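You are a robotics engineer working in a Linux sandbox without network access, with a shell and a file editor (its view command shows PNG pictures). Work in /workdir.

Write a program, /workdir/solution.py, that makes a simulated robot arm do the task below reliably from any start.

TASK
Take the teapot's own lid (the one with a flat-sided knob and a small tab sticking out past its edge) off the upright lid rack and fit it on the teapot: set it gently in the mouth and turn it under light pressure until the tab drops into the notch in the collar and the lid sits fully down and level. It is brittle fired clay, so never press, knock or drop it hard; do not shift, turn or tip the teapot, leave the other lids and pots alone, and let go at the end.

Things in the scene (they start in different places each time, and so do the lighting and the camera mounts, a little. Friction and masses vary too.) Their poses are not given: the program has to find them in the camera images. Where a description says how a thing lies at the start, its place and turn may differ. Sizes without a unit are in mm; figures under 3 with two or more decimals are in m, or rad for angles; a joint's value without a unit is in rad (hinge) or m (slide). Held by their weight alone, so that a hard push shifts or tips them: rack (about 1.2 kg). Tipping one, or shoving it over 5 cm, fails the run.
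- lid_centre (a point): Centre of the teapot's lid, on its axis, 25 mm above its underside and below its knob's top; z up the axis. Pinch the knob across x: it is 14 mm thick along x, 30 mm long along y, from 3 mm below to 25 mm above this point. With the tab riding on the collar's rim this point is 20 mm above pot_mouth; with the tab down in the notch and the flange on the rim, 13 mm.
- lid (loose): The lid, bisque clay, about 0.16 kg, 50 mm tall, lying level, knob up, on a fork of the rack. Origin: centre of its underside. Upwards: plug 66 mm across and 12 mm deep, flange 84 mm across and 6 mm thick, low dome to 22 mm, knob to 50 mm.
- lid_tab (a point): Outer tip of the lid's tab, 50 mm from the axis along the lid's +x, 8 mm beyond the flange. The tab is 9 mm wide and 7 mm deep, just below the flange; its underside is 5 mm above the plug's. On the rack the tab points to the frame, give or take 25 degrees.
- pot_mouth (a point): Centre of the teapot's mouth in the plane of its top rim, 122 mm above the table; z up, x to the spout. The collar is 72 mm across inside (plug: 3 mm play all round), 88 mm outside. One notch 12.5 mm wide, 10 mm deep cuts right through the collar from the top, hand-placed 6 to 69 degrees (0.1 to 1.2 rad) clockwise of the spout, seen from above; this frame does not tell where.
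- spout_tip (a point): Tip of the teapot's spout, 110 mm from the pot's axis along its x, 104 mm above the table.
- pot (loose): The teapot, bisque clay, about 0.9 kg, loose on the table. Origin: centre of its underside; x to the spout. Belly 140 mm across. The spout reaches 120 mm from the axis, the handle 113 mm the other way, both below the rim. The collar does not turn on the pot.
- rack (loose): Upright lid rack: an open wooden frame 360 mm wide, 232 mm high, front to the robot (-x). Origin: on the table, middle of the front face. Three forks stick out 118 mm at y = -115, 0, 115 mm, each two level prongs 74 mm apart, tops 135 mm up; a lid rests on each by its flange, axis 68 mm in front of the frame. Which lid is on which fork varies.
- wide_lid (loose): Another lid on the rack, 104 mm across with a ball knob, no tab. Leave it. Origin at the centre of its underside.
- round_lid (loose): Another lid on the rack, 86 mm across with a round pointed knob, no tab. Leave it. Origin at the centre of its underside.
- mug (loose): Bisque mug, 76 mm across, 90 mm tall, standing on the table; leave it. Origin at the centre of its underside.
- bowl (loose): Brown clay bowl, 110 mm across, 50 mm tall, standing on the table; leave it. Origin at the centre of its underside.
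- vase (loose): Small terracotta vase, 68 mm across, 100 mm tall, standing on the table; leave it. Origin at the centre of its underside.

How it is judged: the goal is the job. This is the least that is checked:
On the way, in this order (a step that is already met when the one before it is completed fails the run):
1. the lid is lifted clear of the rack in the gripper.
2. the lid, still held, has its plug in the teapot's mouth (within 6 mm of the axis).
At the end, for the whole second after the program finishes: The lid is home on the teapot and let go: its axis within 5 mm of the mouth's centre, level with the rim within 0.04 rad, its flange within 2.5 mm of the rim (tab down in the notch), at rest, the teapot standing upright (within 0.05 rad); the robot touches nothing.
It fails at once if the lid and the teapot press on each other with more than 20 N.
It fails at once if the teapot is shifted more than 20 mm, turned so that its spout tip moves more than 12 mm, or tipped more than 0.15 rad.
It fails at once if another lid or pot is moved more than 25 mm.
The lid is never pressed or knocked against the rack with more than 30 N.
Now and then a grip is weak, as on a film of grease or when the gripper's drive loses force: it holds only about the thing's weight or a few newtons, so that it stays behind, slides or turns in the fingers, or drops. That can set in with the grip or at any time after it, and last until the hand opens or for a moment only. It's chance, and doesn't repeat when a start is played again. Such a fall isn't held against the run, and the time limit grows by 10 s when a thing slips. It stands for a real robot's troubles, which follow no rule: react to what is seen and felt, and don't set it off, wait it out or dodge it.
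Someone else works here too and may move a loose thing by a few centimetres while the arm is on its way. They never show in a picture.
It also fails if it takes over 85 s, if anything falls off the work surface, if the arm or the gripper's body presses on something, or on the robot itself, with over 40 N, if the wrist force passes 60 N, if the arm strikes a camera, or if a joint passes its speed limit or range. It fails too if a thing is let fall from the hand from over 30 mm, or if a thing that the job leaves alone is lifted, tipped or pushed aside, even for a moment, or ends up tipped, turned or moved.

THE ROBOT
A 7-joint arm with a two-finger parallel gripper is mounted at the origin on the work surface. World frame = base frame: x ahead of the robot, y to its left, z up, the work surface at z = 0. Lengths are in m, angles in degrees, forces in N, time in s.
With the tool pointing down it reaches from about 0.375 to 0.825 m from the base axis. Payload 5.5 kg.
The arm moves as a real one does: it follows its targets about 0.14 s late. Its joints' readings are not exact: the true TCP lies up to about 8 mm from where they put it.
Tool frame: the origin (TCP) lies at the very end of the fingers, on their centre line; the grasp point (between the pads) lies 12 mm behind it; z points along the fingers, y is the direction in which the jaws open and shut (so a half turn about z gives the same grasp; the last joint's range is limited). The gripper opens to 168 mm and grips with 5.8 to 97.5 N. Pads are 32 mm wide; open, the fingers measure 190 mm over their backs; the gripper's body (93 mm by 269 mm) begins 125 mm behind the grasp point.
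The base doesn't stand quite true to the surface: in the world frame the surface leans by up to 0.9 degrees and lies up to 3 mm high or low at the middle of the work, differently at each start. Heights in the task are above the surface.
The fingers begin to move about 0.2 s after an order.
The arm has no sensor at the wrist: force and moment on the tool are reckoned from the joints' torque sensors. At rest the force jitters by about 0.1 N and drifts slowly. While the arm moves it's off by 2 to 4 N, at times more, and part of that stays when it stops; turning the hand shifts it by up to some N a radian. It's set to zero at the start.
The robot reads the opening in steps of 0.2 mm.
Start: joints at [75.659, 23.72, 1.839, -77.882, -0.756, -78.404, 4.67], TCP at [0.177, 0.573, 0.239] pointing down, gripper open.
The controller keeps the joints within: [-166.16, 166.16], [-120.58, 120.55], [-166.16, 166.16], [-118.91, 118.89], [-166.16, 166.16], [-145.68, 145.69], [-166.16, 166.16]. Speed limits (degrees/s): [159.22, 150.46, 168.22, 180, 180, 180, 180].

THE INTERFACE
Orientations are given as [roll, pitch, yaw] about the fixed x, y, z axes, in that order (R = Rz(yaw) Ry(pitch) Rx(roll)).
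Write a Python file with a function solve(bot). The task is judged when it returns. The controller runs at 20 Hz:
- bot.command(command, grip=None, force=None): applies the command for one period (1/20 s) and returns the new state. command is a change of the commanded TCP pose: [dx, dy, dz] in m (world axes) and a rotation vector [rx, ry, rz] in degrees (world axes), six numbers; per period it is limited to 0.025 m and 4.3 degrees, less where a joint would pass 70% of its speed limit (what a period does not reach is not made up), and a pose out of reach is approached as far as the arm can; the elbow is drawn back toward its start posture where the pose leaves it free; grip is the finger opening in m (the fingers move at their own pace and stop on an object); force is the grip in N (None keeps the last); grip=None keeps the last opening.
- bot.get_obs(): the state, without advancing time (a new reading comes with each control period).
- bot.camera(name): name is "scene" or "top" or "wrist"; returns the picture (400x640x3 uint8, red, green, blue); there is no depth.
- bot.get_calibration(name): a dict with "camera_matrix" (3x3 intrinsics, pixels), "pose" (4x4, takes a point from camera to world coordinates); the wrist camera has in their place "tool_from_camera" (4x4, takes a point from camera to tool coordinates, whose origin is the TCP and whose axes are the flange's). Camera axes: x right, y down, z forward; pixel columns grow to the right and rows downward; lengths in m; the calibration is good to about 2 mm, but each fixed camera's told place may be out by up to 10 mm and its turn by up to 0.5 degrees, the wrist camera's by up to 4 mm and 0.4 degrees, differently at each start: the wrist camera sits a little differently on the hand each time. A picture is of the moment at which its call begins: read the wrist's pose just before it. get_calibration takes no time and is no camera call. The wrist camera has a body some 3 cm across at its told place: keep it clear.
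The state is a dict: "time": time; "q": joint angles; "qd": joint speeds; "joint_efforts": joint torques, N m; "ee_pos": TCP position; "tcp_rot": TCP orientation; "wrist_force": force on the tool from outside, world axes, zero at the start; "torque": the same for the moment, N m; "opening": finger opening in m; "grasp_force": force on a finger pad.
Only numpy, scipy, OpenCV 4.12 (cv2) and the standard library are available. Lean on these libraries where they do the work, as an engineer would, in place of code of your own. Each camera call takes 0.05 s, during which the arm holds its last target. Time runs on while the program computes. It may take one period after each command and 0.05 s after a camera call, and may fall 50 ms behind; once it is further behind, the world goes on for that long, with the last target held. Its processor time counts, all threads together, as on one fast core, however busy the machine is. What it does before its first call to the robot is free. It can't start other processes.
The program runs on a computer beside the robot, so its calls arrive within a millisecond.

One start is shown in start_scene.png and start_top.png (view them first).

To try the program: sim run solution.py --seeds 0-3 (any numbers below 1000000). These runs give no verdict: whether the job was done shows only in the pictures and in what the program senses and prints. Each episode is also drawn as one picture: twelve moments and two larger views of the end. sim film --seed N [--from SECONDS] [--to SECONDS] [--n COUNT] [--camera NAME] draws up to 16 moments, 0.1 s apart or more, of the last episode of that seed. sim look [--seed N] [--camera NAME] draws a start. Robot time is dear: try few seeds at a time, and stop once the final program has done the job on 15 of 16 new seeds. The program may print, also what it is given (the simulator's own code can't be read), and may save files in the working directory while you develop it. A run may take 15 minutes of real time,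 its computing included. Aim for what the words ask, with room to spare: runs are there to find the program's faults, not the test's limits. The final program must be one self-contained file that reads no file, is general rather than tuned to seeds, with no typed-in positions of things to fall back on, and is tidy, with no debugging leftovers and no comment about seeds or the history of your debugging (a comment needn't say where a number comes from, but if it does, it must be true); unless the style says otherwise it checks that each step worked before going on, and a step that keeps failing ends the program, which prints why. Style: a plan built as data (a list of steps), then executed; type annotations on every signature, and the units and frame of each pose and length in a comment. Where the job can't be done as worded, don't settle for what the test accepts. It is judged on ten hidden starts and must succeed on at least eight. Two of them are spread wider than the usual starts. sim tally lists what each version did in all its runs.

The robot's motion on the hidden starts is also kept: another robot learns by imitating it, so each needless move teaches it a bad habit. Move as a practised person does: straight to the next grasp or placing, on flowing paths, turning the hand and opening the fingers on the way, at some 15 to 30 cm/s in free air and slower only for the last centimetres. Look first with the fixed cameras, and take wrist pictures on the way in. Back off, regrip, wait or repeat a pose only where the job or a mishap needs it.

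View /workdir/start_scene.png

View /workdir/start_top.png

```bash
cd /workdir; ls -la; sim --help; sim run --help; sim look --help; sim film --help; python3 -c "import sys,scipy,cv2;print(sys.version,scipy.__version__,cv2.__version__)"; nproc
```

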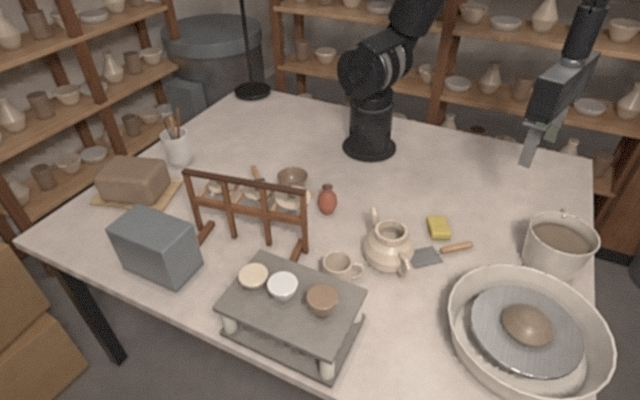

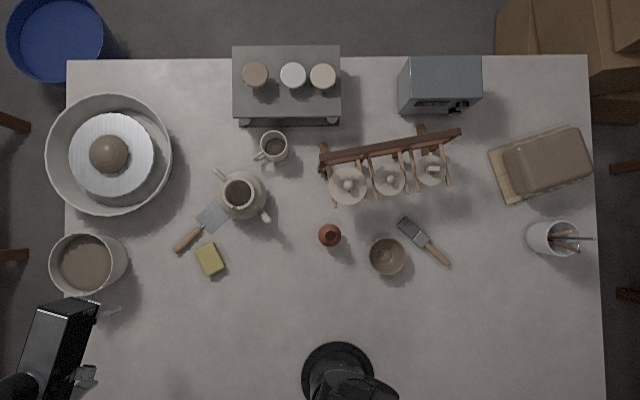

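```text
total 704
drwxr-xr-x  3 agent agent   4096 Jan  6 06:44 .
drwxr-xr-x 23 root  root    4096 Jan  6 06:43 ..
drwxr-xr-x  2 agent agent   4096 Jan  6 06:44 pics
-rw-r--r--  1 agent agent 373495 Jan  1  1970 start_scene.png
-rw-r--r--  1 agent agent 329853 Jan  1  1970 start_top.png
usage: sim [-h] {run,look,film,tally} ...

positional arguments:
  {run,look,film,tally}

options:
  -h, --help            show this help message and exit
usage: sim run [-h] [--seeds SEEDS] [--film] program

positional arguments:
  program

options:
  -h, --help     show this help message and exit
  --seeds SEEDS
  --film
usage: sim look [-h] [--seed SEED] [--camera CAMERA]

options:
  -h, --help       show this help message and exit
  --seed SEED
  --camera CAMERA
usage: sim film [-h] [--seed SEED] [--from START] [--to STOP] [--n N]
                [--camera CAMERA]

options:
  -h, --help       show this help message and exit
  --seed SEED
  --from START
  --to STOP
  --n N
  --camera CAMERA
3.13.15 (main, Aug  5 2026, 12:25:43) [GCC 15.3.0] 1.16.1 4.12.0
4
```

```bash
cd /workdir; mkdir -p data; cat > probe.py <<'E'
import numpy as np, pickle, time, os
def solve(bot):
    d={}
    for n in ("scene","top","wrist"):
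        d[n]=bot.camera(n); d[n+"_cal"]=bot.get_calibration(n)
    d["obs"]=bot.get_obs()
    np.set_printoptions(precision=4,suppress=True)
    for k in d:
        if k.endswith("cal") or k=="obs": print(k,d[k])
    i=len([f for f in os.listdir("data") if f.startswith("start")])
    pickle.dump(d,open(f"data/start{i}.pkl","wb"))
E
time sim run probe.py --seeds 0-1; ls data pics; sim look --seed 2 --camera top
```

```text
seed 0: ran (1.45 s)
  peaks (forces smoothed over 0.04 s; joint_speed as a share of its limit): {'wrist_N': 0.12, 'joint_speed': 0.0}
  printed:
    scene_cal {'camera_matrix': array([[411.933 ,   0.    , 320.5775],
           [  0.    , 411.933 , 200.7546],
           [  0.    ,   0.    ,   1.    ]]), 'pose': array([[-0.4446,  0.5831, -0.68  ,  1.3209],
           [ 0.8956,  0.305 , -0.324 ,  0.4563],
           [ 0.0184, -0.753 , -0.6578,  0.9095],
           [ 0.    ,  0.    ,  0.    ,  1.    ]])}
    top_cal {'camera_matrix': array([[415.3223,   0.    , 317.5612],
           [  0.    , 415.3223, 206.0005],
           [  0.    ,   0.    ,   1.    ]]), 'pose': array([[-0.0102, -0.9975,  0.0695,  0.4325],
           [-0.9999,  0.0106,  0.0058,  0.038 ],
           [-0.0065, -0.0694, -0.9976,  1.2516],
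           [ 0.    ,  0.    ,  0.    ,  1.    ]])}
    wrist_cal {'camera_matrix': array([[413.0309,   0.    , 311.4195],
           [  0.    , 413.0309, 193.2386],
           [  0.    ,   0.    ,   1.    ]]), 'tool_from_camera': array([[-0.0006, -0.9813, -0.1926,  0.07  ],
           [ 1.    , -0.0006,  0.    , -0.0245],
           [-0.0002, -0.1926,  0.9813, -0.2375],
           [ 0.    ,  0.    ,  0.    ,  1.    ]])}
    obs {'time': 0.15, 'q': array([ 75.659 ,  23.753 ,   1.8423, -77.908 ,  -0.752 , -78.4028,
             4.6697]), 'qd': array([-0.0752,  0.0245,  0.0326, -0.0375,  0.0997,  0.1773, -0.0388]), 'joint_efforts': array([ -0.023 , -93.229 ,  -3.7637,  28.8563,  -2.2562,  -0.1305,
            -0.0296]), 'ee_pos': array([0.1771, 0.573 , 0.238 ]), 'tcp_rot': array([-179.9988,    0.0521,   72.8275]), 'wrist_force': array([ 0.0061,  0.0185, -0.0641]), 'torque': array([-0.0025, -0.0083, -0.0013]), 'grasp_force': 0.0, 'opening': 0.167688}
seed 1: ran (1.45 s)
  peaks (forces smoothed over 0.04 s; joint_speed as a share of its limit): {'wrist_N': 0.07, 'joint_speed': 0.0}
  printed:
    scene_cal {'camera_matrix': array([[411.933 ,   0.    , 320.5775],
           [  0.    , 411.933 , 200.7546],
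           [  0.    ,   0.    ,   1.    ]]), 'pose': array([[-0.4194,  0.5745, -0.7029,  1.3363],
           [ 0.9077,  0.2755, -0.3164,  0.442 ],
           [ 0.0119, -0.7708, -0.637 ,  0.8523],
           [ 0.    ,  0.    ,  0.    ,  1.    ]])}
    top_cal {'camera_matrix': array([[415.3223,   0.    , 317.5612],
           [  0.    , 415.3223, 206.0005],
           [  0.    ,   0.    ,   1.    ]]), 'pose': array([[-0.0204, -0.9976,  0.0666,  0.4246],
           [-0.9998,  0.0205,  0.0013,  0.0613],
           [-0.0027, -0.0665, -0.9978,  1.2685],
           [ 0.    ,  0.    ,  0.    ,  1.    ]])}
    wrist_cal {'camera_matrix': array([[413.0309,   0.    , 311.4195],
           [  0.    , 413.0309, 193.2386],
           [  0.    ,   0.    ,   1.    ]]), 'tool_from_camera': array([[-0.0006, -0.9813, -0.1926,  0.07  ],
           [ 1.    , -0.0006,  0.    , -0.0245],
           [-0.0002, -0.1926,  0.9813, -0.2375],
           [ 0.    ,  0.    ,  0.    ,  1.    ]])}
    obs {'time': 0.15, 'q': array([ 75.6596,  23.7525,   1.8423, -77.9078,  -0.752 , -78.4033,
             4.6696]), 'qd': array([-0.0204, -0.0717, -0.0574,  0.0706, -0.0752,  0.0165,  0.0642]), 'joint_efforts': array([ -0.9623, -91.9568,  -3.9755,  36.2261,  -2.3364,  -0.0629,
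            -0.001 ]), 'ee_pos': array([0.1771, 0.573 , 0.238 ]), 'tcp_rot': array([-179.9988,    0.0521,   72.8281]), 'wrist_force': array([-0.037 , -0.0054,  0.0186]), 'torque': array([-0.0025,  0.0073, -0.0016]), 'grasp_force': 0.0, 'opening': 0.167688}
2 run
data:
start0.pkl
start1.pkl

pics:
picture: /workdir/pics/look_1.png

real	0m3.360s
user	0m0.031s
sys	0m0.008s
```

```bash
cd /workdir; cat > v.py <<'E'
import pickle,cv2,numpy as np
rows=[]
for i in (0,1):
    d=pickle.load(open(f"data/start{i}.pkl","rb"))
    rows.append(np.hstack([d[n] for n in("scene","top","wrist")]))
cv2.imwrite("pics/v.png",np.vstack(rows)[...,::-1])
d=pickle.load(open(f"data/start0.pkl","rb"))
cv2.imwrite("pics/v2.png",cv2.resize(d["top"][100:300,180:500,::-1],None,fx=5,fy=5,interpolation=cv2.INTER_CUBIC))
E
python3 v.py; for s in 3 4 5 6 7 8 9 10 11 12 13; do sim look --seed $s --camera top; done; ls -la pics; sim tally
```

View /workdir/pics/v.png

View /workdir/pics/v2.png

```text
picture: /workdir/pics/look_2.png
picture: /workdir/pics/look_3.png
picture: /workdir/pics/look_4.png
picture: /workdir/pics/look_5.png
picture: /workdir/pics/look_6.png
picture: /workdir/pics/look_7.png
picture: /workdir/pics/look_8.png
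picture: /workdir/pics/look_9.png
picture: /workdir/pics/look_10.png
picture: /workdir/pics/look_11.png
picture: /workdir/pics/look_12.png
total 7380
drwxr-xr-x 2 agent agent    4096 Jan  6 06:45 .
drwxr-xr-x 4 agent agent    4096 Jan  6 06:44 ..
-rw-r--r-- 1 agent agent  333677 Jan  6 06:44 look_1.png
-rw-r--r-- 1 agent agent  331342 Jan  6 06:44 look_10.png
-rw-r--r-- 1 agent agent  332080 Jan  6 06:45 look_11.png
-rw-r--r-- 1 agent agent  325025 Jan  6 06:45 look_12.png
-rw-r--r-- 1 agent agent  329948 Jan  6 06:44 look_2.png
-rw-r--r-- 1 agent agent  323121 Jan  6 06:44 look_3.png
-rw-r--r-- 1 agent agent  333272 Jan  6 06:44 look_4.png
-rw-r--r-- 1 agent agent  316929 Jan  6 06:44 look_5.png
-rw-r--r-- 1 agent agent  325610 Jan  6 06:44 look_6.png
-rw-r--r-- 1 agent agent  334356 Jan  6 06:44 look_7.png
-rw-r--r-- 1 agent agent  331167 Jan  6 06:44 look_8.png
-rw-r--r-- 1 agent agent  325184 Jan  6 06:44 look_9.png
-rw-r--r-- 1 agent agent 2486217 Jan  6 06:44 v.png
-rw-r--r-- 1 agent agent 1094400 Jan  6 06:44 v2.png
version 1, probe.py: 2 runs, on seeds 0-1; peak wrist force 0 N, highest fall 0 mm, largest shift of a thing to be left alone 1 mm
The program as it stands hasn't run.
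```

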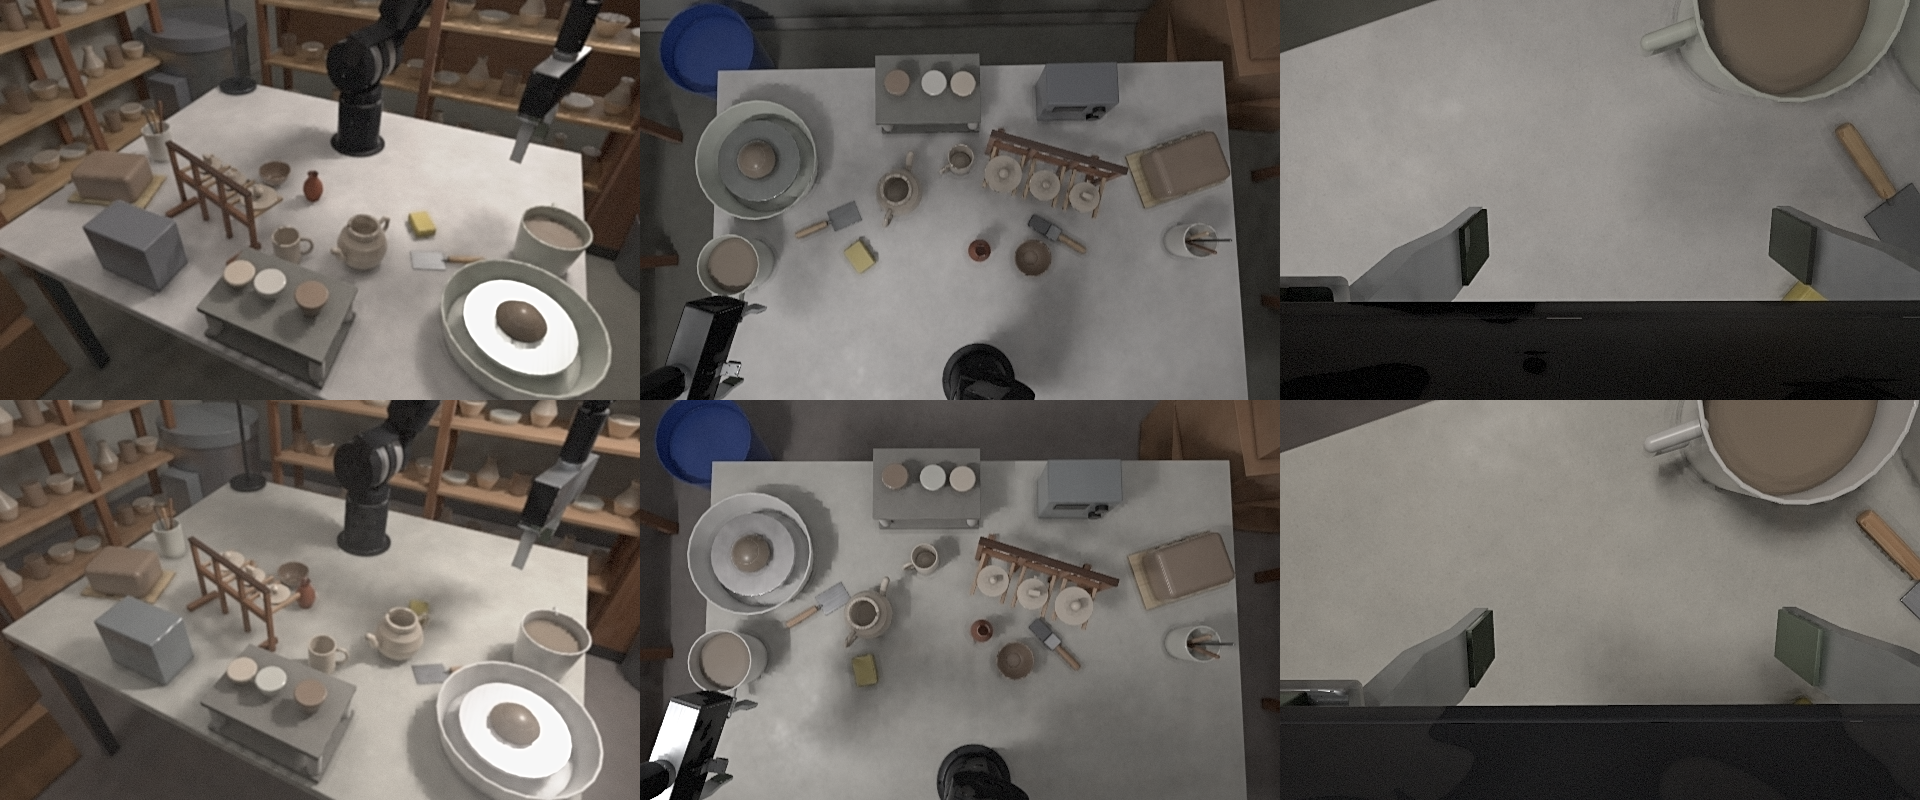

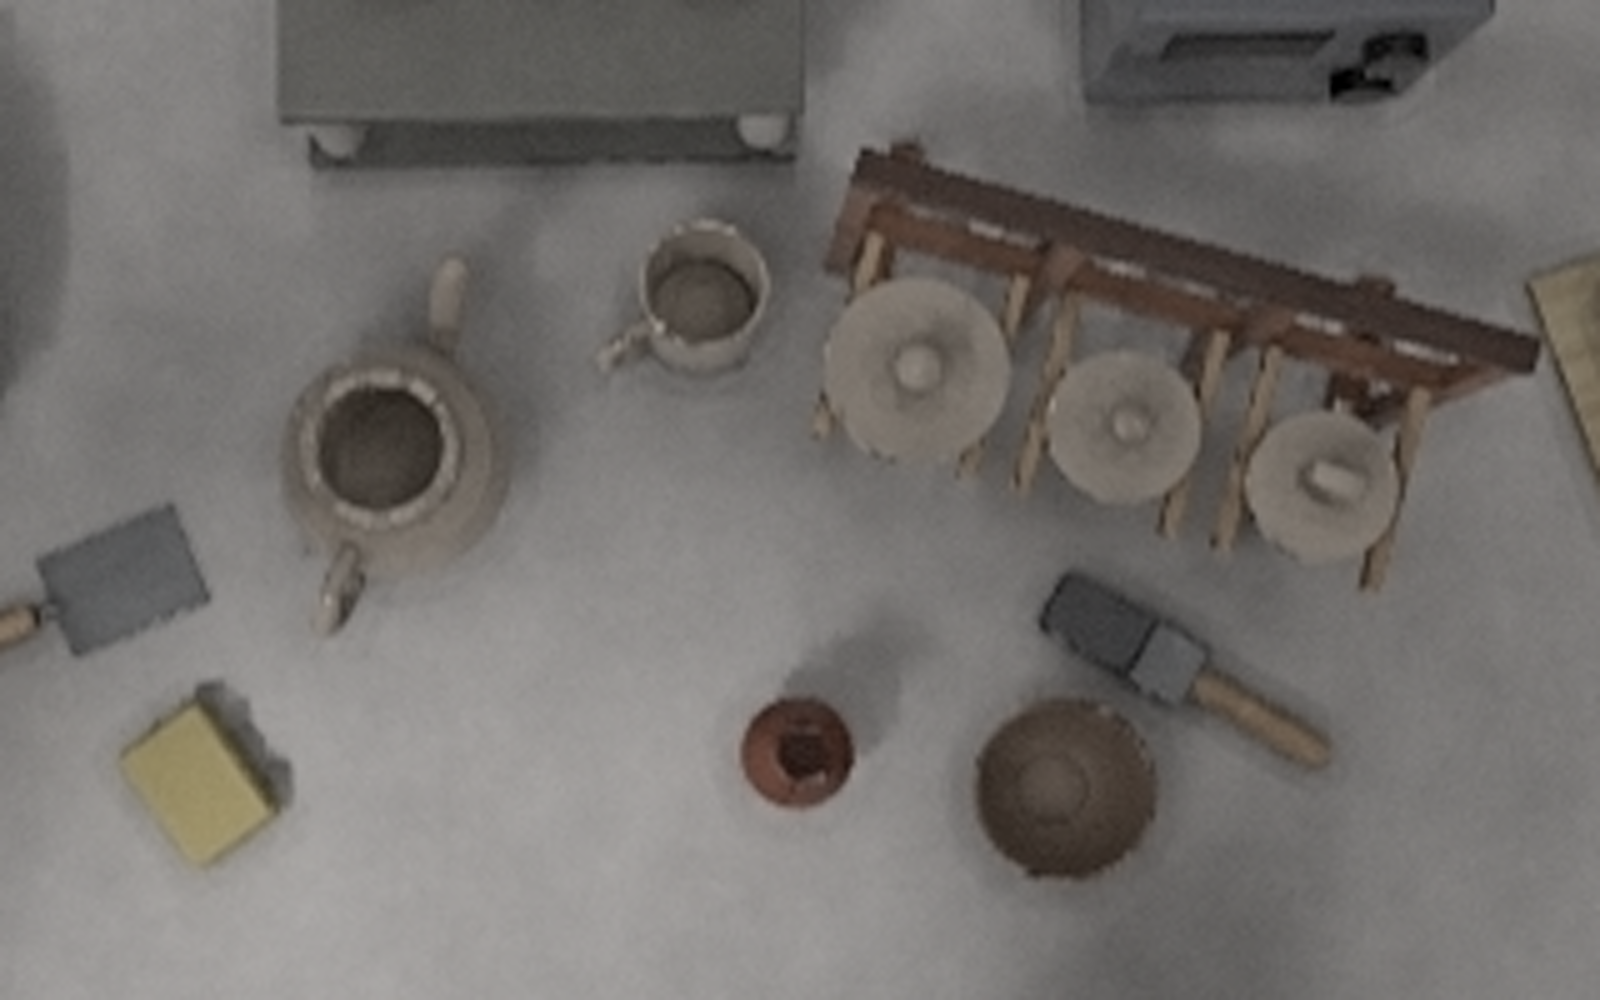

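```bash
cd /workdir; cat > v.py <<'E'
import cv2,numpy as np
ims=[cv2.resize(cv2.imread(f"pics/look_{i}.png")[70:320,130:530],None,fx=1.6,fy=1.6,interpolation=cv2.INTER_CUBIC) for i in range(1,13)]
cv2.imwrite("pics/v.png",np.vstack([np.hstack(ims[i:i+3]) for i in range(0,12,3)]))
E
python3 v.py
```

View /workdir/pics/v.png

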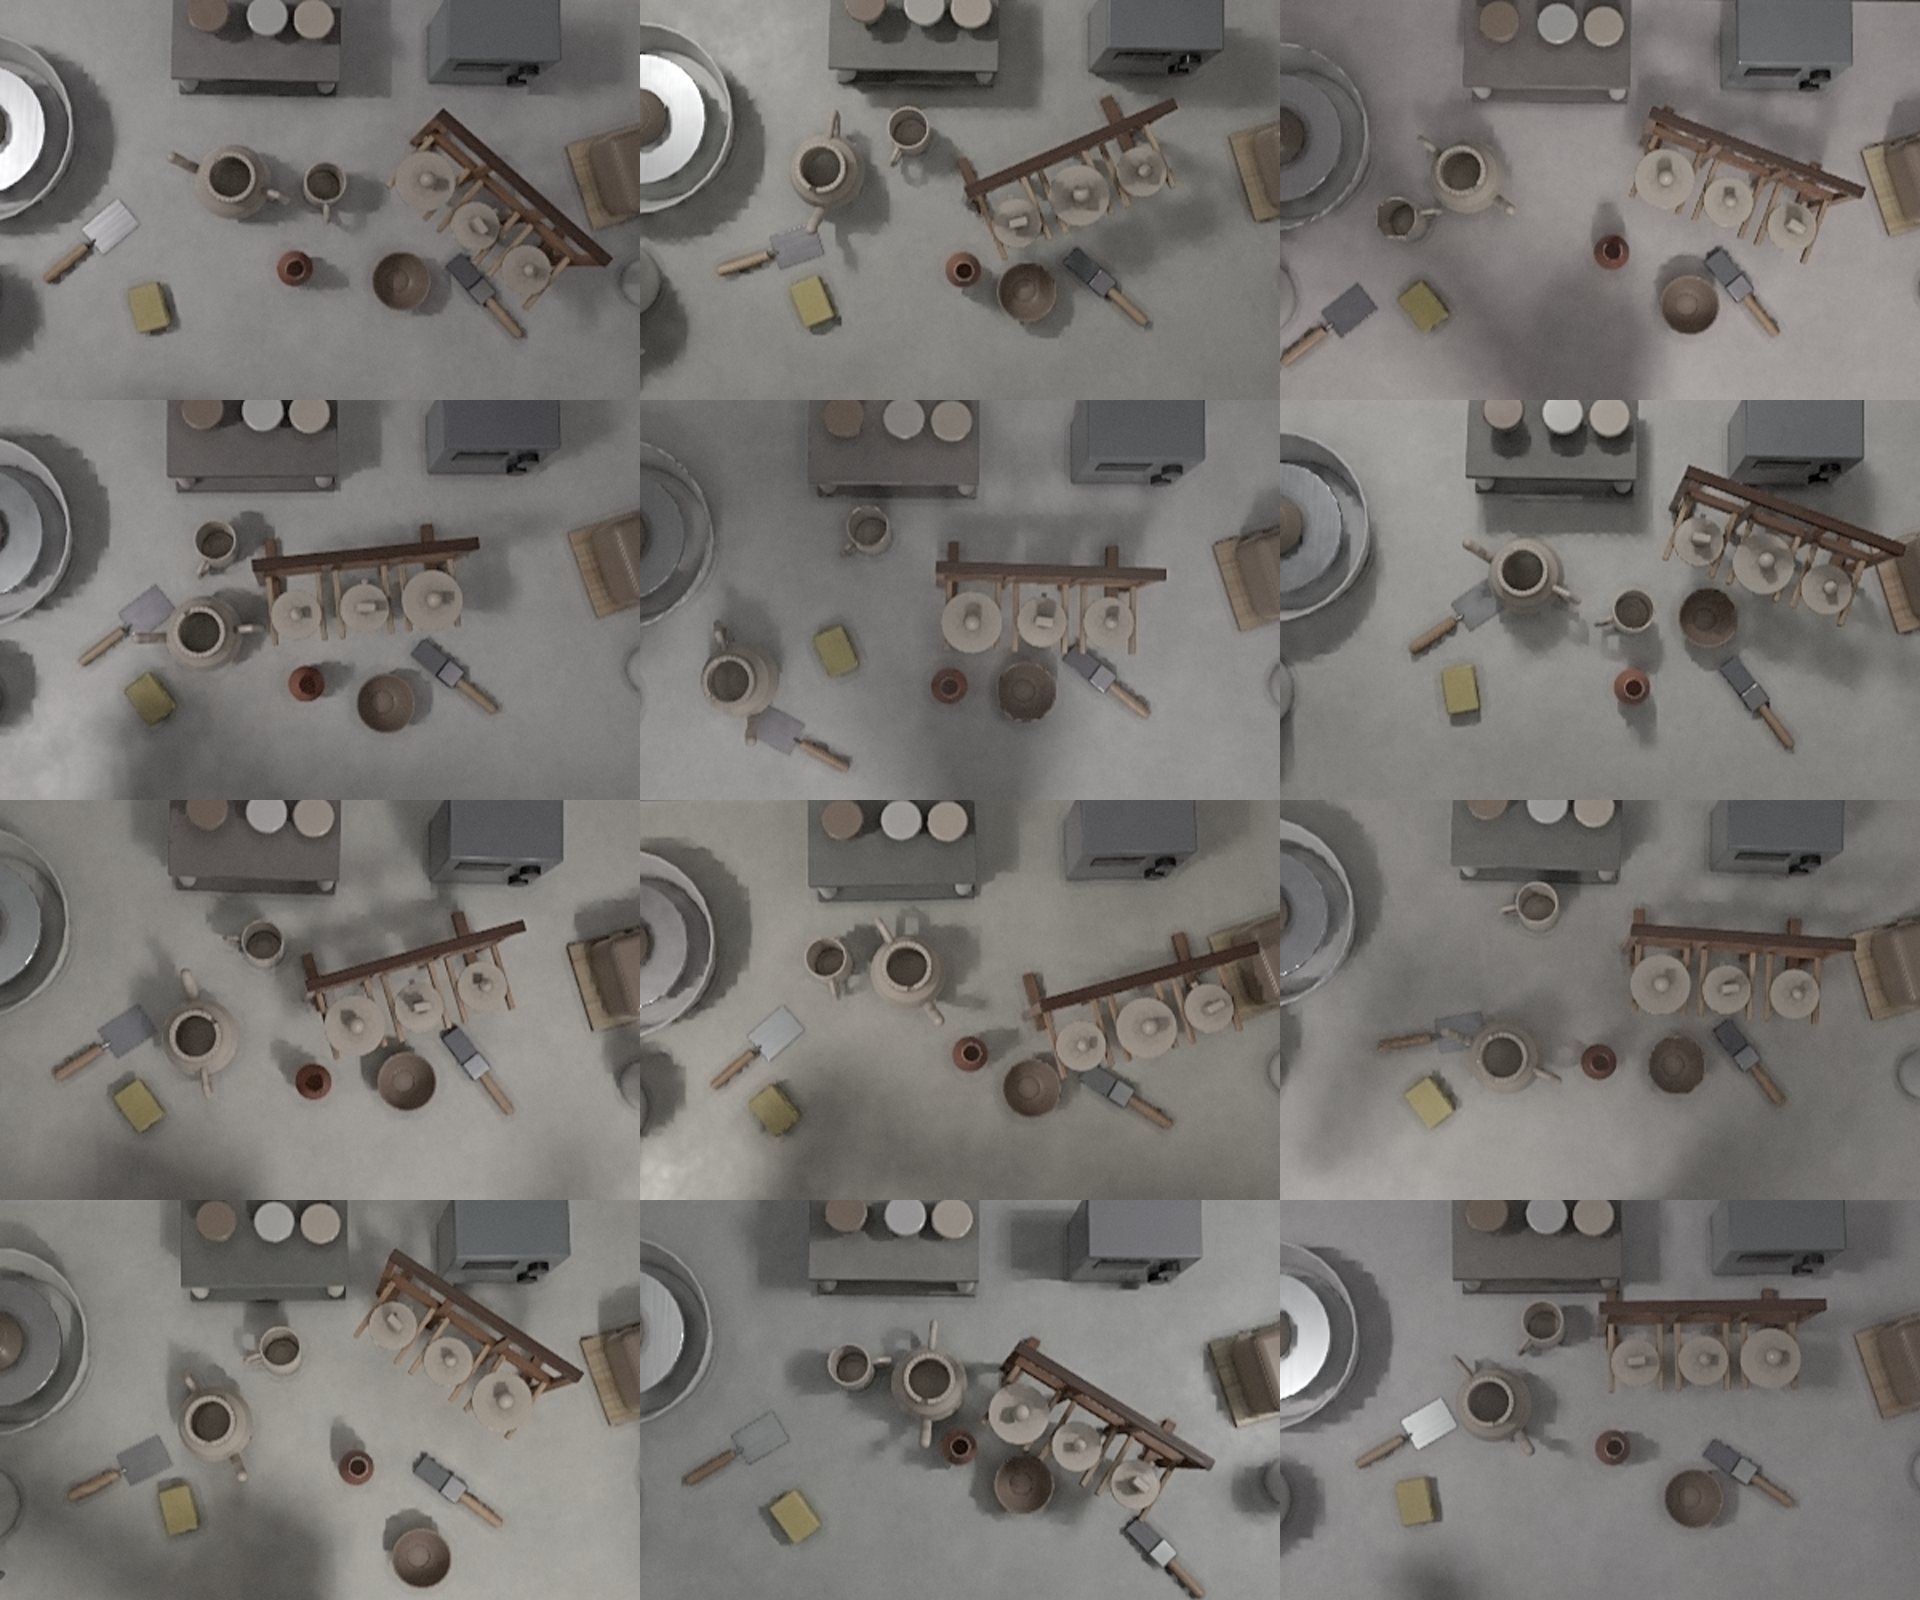

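```bash
cd /workdir; for s in $(seq 14 49); do sim look --seed $s --camera top >/dev/null; done; mkdir -p looks; for i in $(seq 1 48); do mv pics/look_$i.png looks/top_$((i+1)).png; done
cat > v.py <<'E'
import cv2,numpy as np
def chroma(im):
    f=cv2.GaussianBlur(im.astype(np.float32),(0,0),0.8)+4
    c=np.log(f[...,2]/f[...,0])*0.5+np.log(f[...,2]/f[...,1])*0.5
    return c-np.median(c[100:320,130:530])
ims=[cv2.resize(np.clip(chroma(cv2.imread(f"looks/top_{i}.png"))[60:330,110:540]*700+50,0,255).astype(np.uint8),None,fx=1.1,fy=1.1) for i in range(14,34)]
cv2.imwrite("pics/v.png",np.vstack([np.hstack(ims[i:i+4]) for i in range(0,20,4)]))
E
python3 v.py
```

View /workdir/pics/v.png

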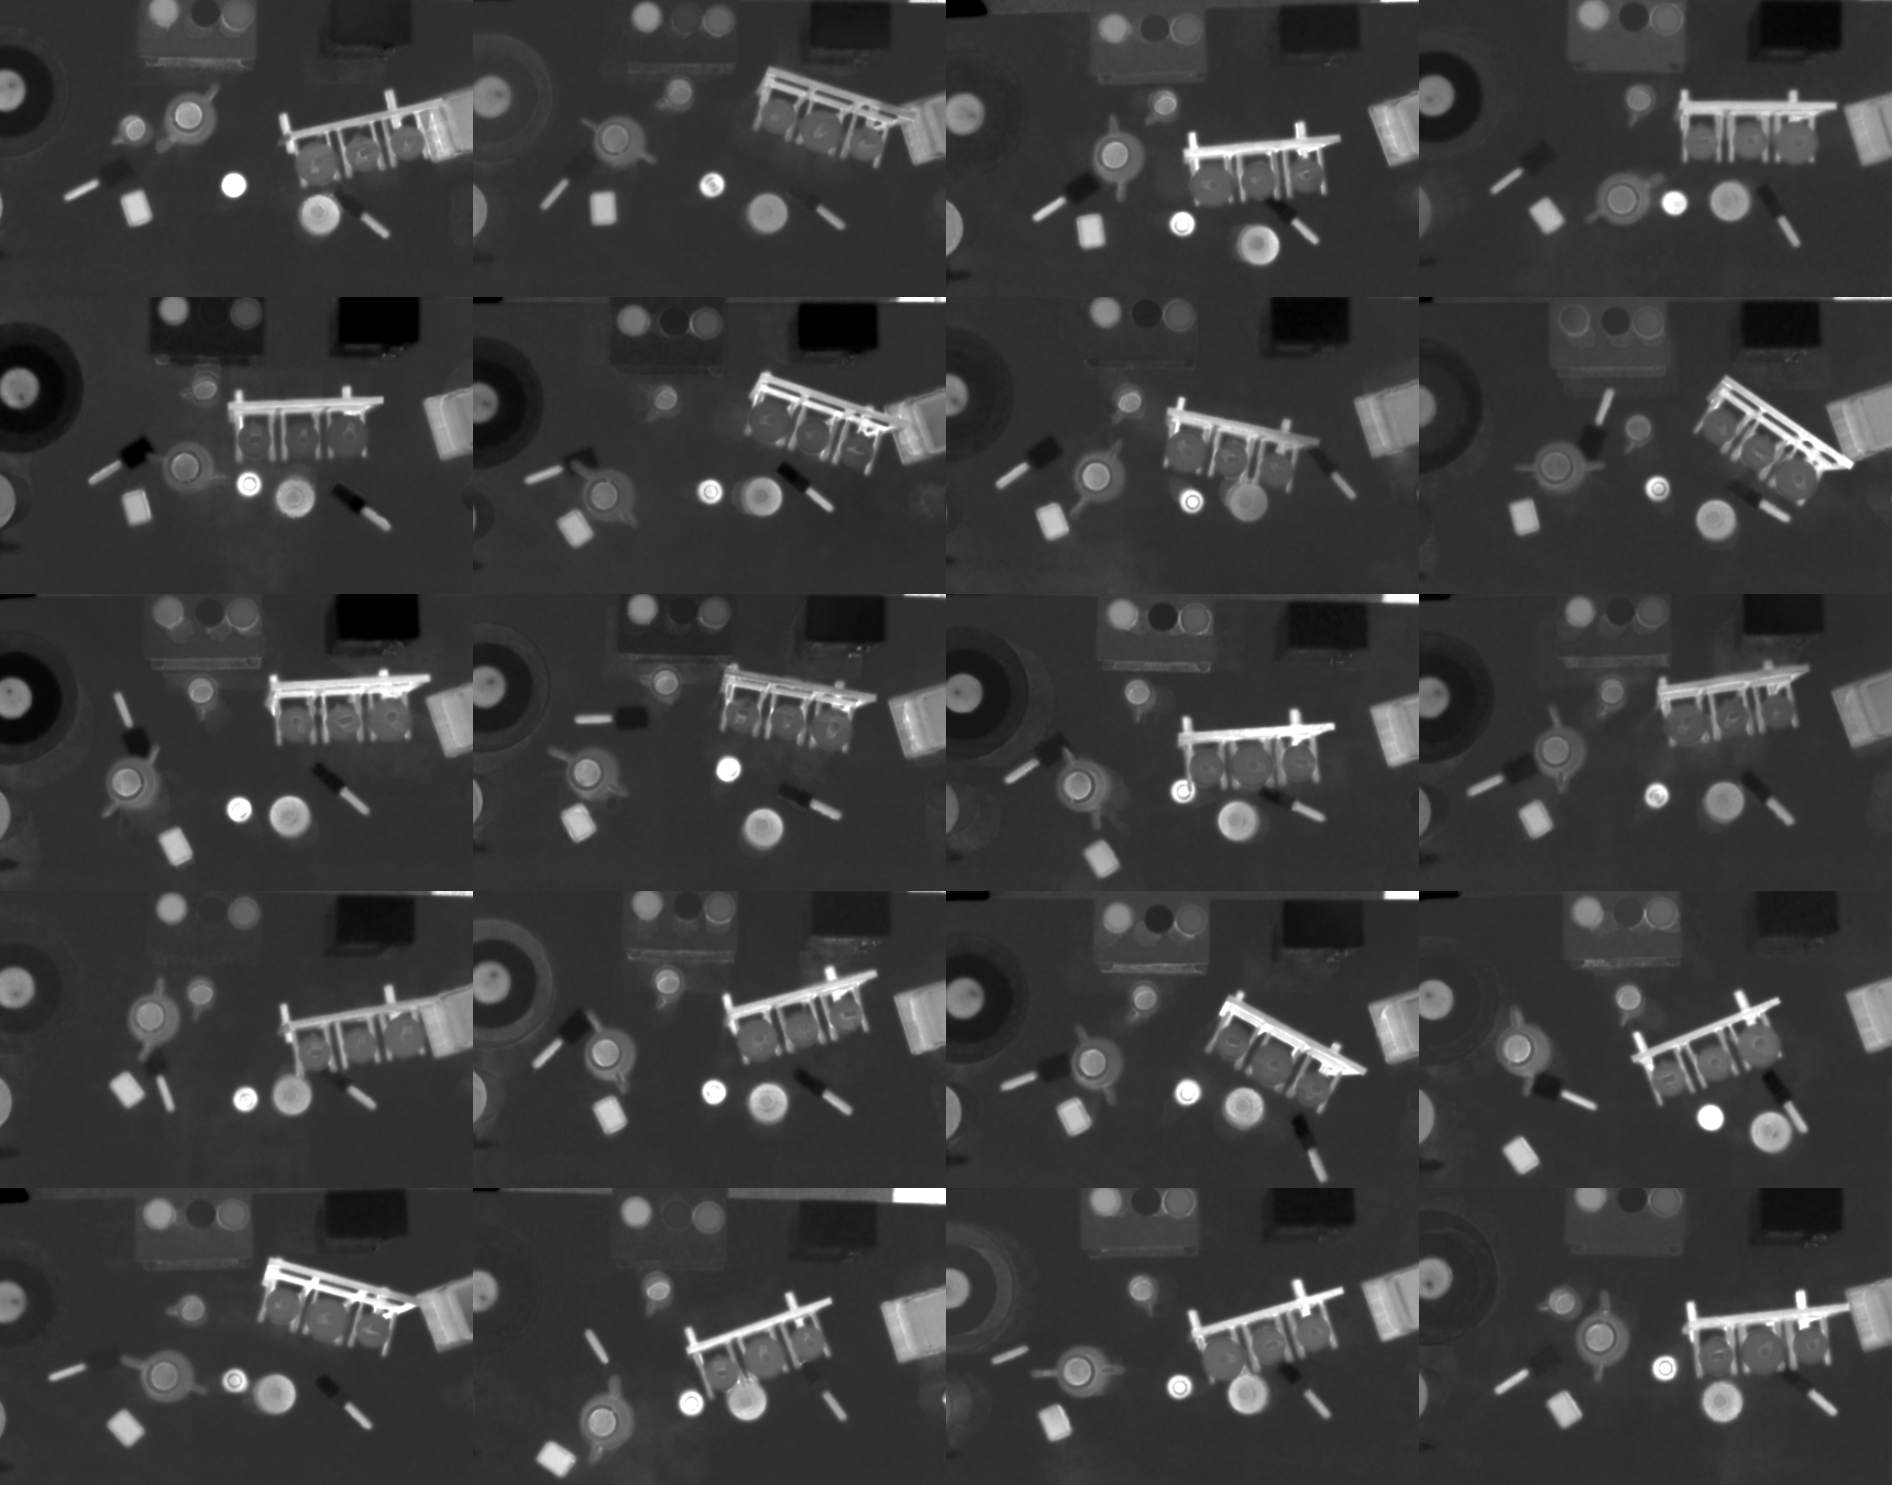

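```bash
cd /workdir; cat > topdet.py <<'E'
import numpy as np, cv2, time
from dataclasses import dataclass
@dataclass
class View:
    image: np.ndarray
    K: np.ndarray
    pose: np.ndarray
    def project(self,p):
        c=(p-self.pose[:3,3])@self.pose[:3,:3]
        return c[...,:2]/c[...,2:]*np.diag(self.K)[:2]+self.K[:2,2]
    def plan(self,centre,yaw,half,step):
        c,s=np.cos(yaw),np.sin(yaw)
        n=[2*int(round(h/step))+1 for h in half]
        ax=np.array([c,s,0])*step; ay=np.array([-s,c,0])*step
        o=centre-ax*(n[0]//2)-ay*(n[1]//2)-self.pose[:3,3]
        H=self.K@self.pose[:3,:3].T@np.column_stack([ay,ax,o])
        return cv2.warpPerspective(self.image,H,(n[1],n[0]),flags=cv2.INTER_LINEAR|cv2.WARP_INVERSE_MAP,borderMode=cv2.BORDER_REPLICATE)
def features(rgb):
    l=cv2.log(cv2.GaussianBlur(rgb.astype(np.float32),(0,0),0.7)+4)
    f=cv2.transform(l,np.array([[1/3,1/3,1/3],[1,-.5,-.5]],np.float32))
    return f-np.median(f[100:300:4,120:520:4],axis=(0,1)).astype(np.float32)
def ring(r0,r1,step):
    n=int(r1/step)+1; r=np.hypot(*np.mgrid[-n:n+1,-n:n+1])*step
    k=(np.clip((r-r0)/step+.5,0,1) if r0>0 else 1)*np.clip((r1-r)/step+.5,0,1)
    return (k/k.sum()).astype(np.float32)
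def avg(im,r0,r1,step): return cv2.filter2D(im,-1,ring(r0,r1,step))
WORK=np.array([0.55,0,0]);HALF=(0.36,0.6)
def peak(score,centre,yaw,step):
    i,j=np.unravel_index(np.argmax(score),score.shape)
    a,b=(i-score.shape[0]//2)*step,(j-score.shape[1]//2)*step
    c,s=np.cos(yaw),np.sin(yaw)
    return centre+np.array([c*a-s*b,s*a+c*b,0]),float(score[i,j])
def find_pot(v):
    st=0.004
    c=WORK+[0,0,0.122]
    p=v.plan(c,0,HALF,st); lum=p[...,0].copy()
    b=v.plan(WORK+[0,0,0.07],0,HALF,st)[...,1]
    clay=((b>0.035)&(b<0.25)).astype(np.float32)
    hole=np.clip(avg(lum,.037,.044,st)-avg(lum,.022,.034,st),0,0.7)
    body=np.clip(avg(clay,.048,.066,st)-0.5*avg(clay,.078,.09,st),0,1)
    return peak(hole*body**2,c,0,st)
def find_rack(v):
    st=0.005;c=WORK+[0,0,0.232];best=(None,-9,0)
    f=v.image
    wood=View(np.clip(f[...,1],0,0.3)/0.3*np.clip(-f[...,0]/0.5,0,1),v.K,v.pose)
    for yaw in np.radians(np.arange(-75,76,3)):
        w=wood.plan(c,yaw,(0.5,0.6),st)
        bar=cv2.blur(w,(71,3))
        s=bar-np.roll(bar,-5,0)-0.5*np.roll(bar,12,0)
        p,sc=peak(s,c,yaw,st)
        if sc>best[1]:best=(p,sc,yaw)
    return best
if __name__=="__main__":
    import pickle
    d=pickle.load(open("data/start0.pkl","rb"));K=d["top_cal"]["camera_matrix"];T=d["top_cal"]["pose"]
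    out=[]
    for s in range(2,50):
        im=cv2.imread(f"looks/top_{s}.png")
        t=time.process_time()
        v=View(features(im[...,::-1]),K,T)
        p,sc=find_pot(v);t1=time.process_time(); r,rs,yaw=find_rack(v)
        print(s,p.round(3),round(sc,2),r.round(3),round(rs,2),np.degrees(yaw).round(),round(t1-t,3),round(time.process_time()-t1,3))
        cv2.circle(im,tuple(v.project(p).round().astype(int)),3,(0,255,0),-1)
        for y in(-.115,0,.115):
            q=r+np.array([-.078*np.cos(yaw)-y*np.sin(yaw),-.078*np.sin(yaw)+y*np.cos(yaw),0]);q[2]=.141
            cv2.circle(im,tuple(v.project(q).round().astype(int)),2,(0,0,255),-1)
        out.append(im[90:300,150:520])
    cv2.imwrite("pics/v.png",np.vstack([np.hstack(out[i:i+6]) for i in range(0,48,6)]))
E
python3 topdet.py
```

View /workdir/pics/v.png

```text
2 [0.574 0.184 0.122] 0.62 [ 0.634 -0.77   0.232] 0.77 -33.0 0.049 0.05
3 [0.594 0.268 0.122] 0.54 [ 0.858 -0.704  0.232] 0.81 -15.0 0.031 0.047
4 [0.586 0.268 0.122] 0.52 [ 0.823 -0.714  0.232] 0.81 -18.0 0.022 0.041
5 [0.482 0.236 0.122] 0.62 [ 0.59  -0.041  0.232] 0.78 6.0 0.031 0.05
6 [0.398 0.428 0.122] 0.41 [ 0.858 -0.704  0.232] 0.83 -15.0 0.027 0.047
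7 [0.586 0.16  0.122] 0.63 [ 0.831 -0.722  0.232] 0.86 -18.0 0.031 0.055
8 [0.474 0.244 0.122] 0.62 [1.04  0.385 0.232] 0.99 0.0 0.03 0.041
9 [0.59  0.12  0.122] 0.62 [ 0.677 -0.76   0.232] 0.78 -30.0 0.03 0.039
10 [0.438 0.2   0.122] 0.41 [ 0.858 -0.704  0.232] 0.84 -15.0 0.023 0.036
11 [0.498 0.216 0.122] 0.62 [ 0.858 -0.704  0.232] 0.85 -15.0 0.023 0.042
12 [0.57  0.08  0.122] 0.54 [ 0.858 -0.704  0.232] 0.82 -15.0 0.027 0.044
13 [0.534 0.224 0.122] 0.56 [ 0.863 -0.705  0.232] 0.82 -15.0 0.027 0.041
14 [0.618 0.164 0.122] 0.63 [ 0.858 -0.704  0.232] 0.83 -15.0 0.021 0.036
15 [0.562 0.28  0.122] 0.5 [ 0.858 -0.704  0.232] 0.88 -15.0 0.024 0.044
16 [0.518 0.212 0.122] 0.64 [ 0.858 -0.704  0.232] 0.87 -15.0 0.027 0.042
17 [0.406 0.132 0.122] 0.57 [ 0.862 -0.689  0.232] 0.85 -15.0 0.03 0.051
18 [0.482 0.172 0.122] 0.4 [ 0.862 -0.689  0.232] 0.9 -15.0 0.031 0.049
19 [0.41  0.308 0.122] 0.36 [ 0.858 -0.704  0.232] 0.75 -15.0 0.029 0.049
20 [0.462 0.26  0.122] 0.61 [ 0.868 -0.706  0.232] 0.66 -15.0 0.028 0.05
21 [0.486 0.296 0.122] 0.52 [ 0.674 -0.765  0.232] 0.77 -30.0 0.028 0.048
22 [0.438 0.32  0.122] 0.57 [ 0.863 -0.705  0.232] 0.86 -15.0 0.029 0.044
23 [0.462 0.352 0.122] 0.59 [ 0.858 -0.704  0.232] 0.78 -15.0 0.029 0.049
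24 [0.43  0.304 0.122] 0.59 [ 0.821 -0.719  0.232] 0.88 -18.0 0.027 0.05
25 [0.518 0.292 0.122] 0.44 [1.035 0.345 0.232] 0.98 0.0 0.031 0.049
26 [0.594 0.26  0.122] 0.47 [1.032 0.03  0.232] 0.94 -3.0 0.028 0.051
27 [0.502 0.304 0.122] 0.63 [ 0.858 -0.704  0.232] 0.88 -15.0 0.03 0.05
28 [0.478 0.268 0.122] 0.63 [ 0.858 -0.704  0.232] 0.79 -15.0 0.028 0.05
29 [0.518 0.392 0.122] 0.62 [ 0.895 -0.687  0.232] 0.95 -12.0 0.029 0.05
30 [0.438 0.228 0.122] 0.58 [ 0.858 -0.704  0.232] 0.82 -15.0 0.029 0.049
31 [0.322 0.312 0.122] 0.6 [ 0.837 -0.56   0.232] 0.75 -24.0 0.028 0.05
32 [0.45  0.308 0.122] 0.64 [ 0.895 -0.687  0.232] 0.9 -12.0 0.029 0.053
33 [0.534 0.184 0.122] 0.63 [ 0.866 -0.695  0.232] 0.97 -15.0 0.03 0.051
34 [0.37  0.292 0.122] 0.49 [ 0.638 -0.773  0.232] 0.76 -33.0 0.028 0.049
35 [0.422 0.132 0.122] 0.54 [ 0.871 -0.697  0.232] 0.85 -15.0 0.029 0.052
36 [0.502 0.284 0.122] 0.63 [ 0.858 -0.704  0.232] 0.71 -15.0 0.03 0.051
37 [0.578 0.112 0.122] 0.63 [1.03  0.47  0.232] 1.0 0.0 0.03 0.052
38 [0.522 0.28  0.122] 0.59 [ 0.863 -0.705  0.232] 0.72 -15.0 0.028 0.053
39 [0.51  0.204 0.122] 0.63 [ 0.67  -0.762  0.232] 0.84 -30.0 0.032 0.05
40 [0.518 0.172 0.122] 0.52 [ 0.858 -0.704  0.232] 0.82 -15.0 0.029 0.05
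41 [0.594 0.172 0.122] 0.48 [ 0.895 -0.687  0.232] 0.88 -12.0 0.027 0.052
42 [0.382 0.428 0.122] 0.49 [ 0.858 -0.704  0.232] 0.59 -15.0 0.029 0.052
43 [0.462 0.3   0.122] 0.56 [ 0.858 -0.704  0.232] 0.93 -15.0 0.029 0.051
44 [0.638 0.172 0.122] 0.61 [1.045 0.57  0.232] 1.0 0.0 0.028 0.053
45 [0.614 0.284 0.122] 0.56 [ 0.86  -0.699  0.232] 0.92 -15.0 0.03 0.05
46 [0.414 0.212 0.122] 0.61 [ 0.895 -0.687  0.232] 0.88 -12.0 0.029 0.053
47 [0.41  0.344 0.122] 0.57 [1.03  0.166 0.232] 0.97 6.0 0.028 0.052
48 [0.574 0.196 0.122] 0.16 [ 0.86  -0.699  0.232] 0.82 -15.0 0.028 0.049
49 [0.578 0.26  0.122] 0.42 [ 0.869 -0.702  0.232] 0.75 -15.0 0.028 0.049
```

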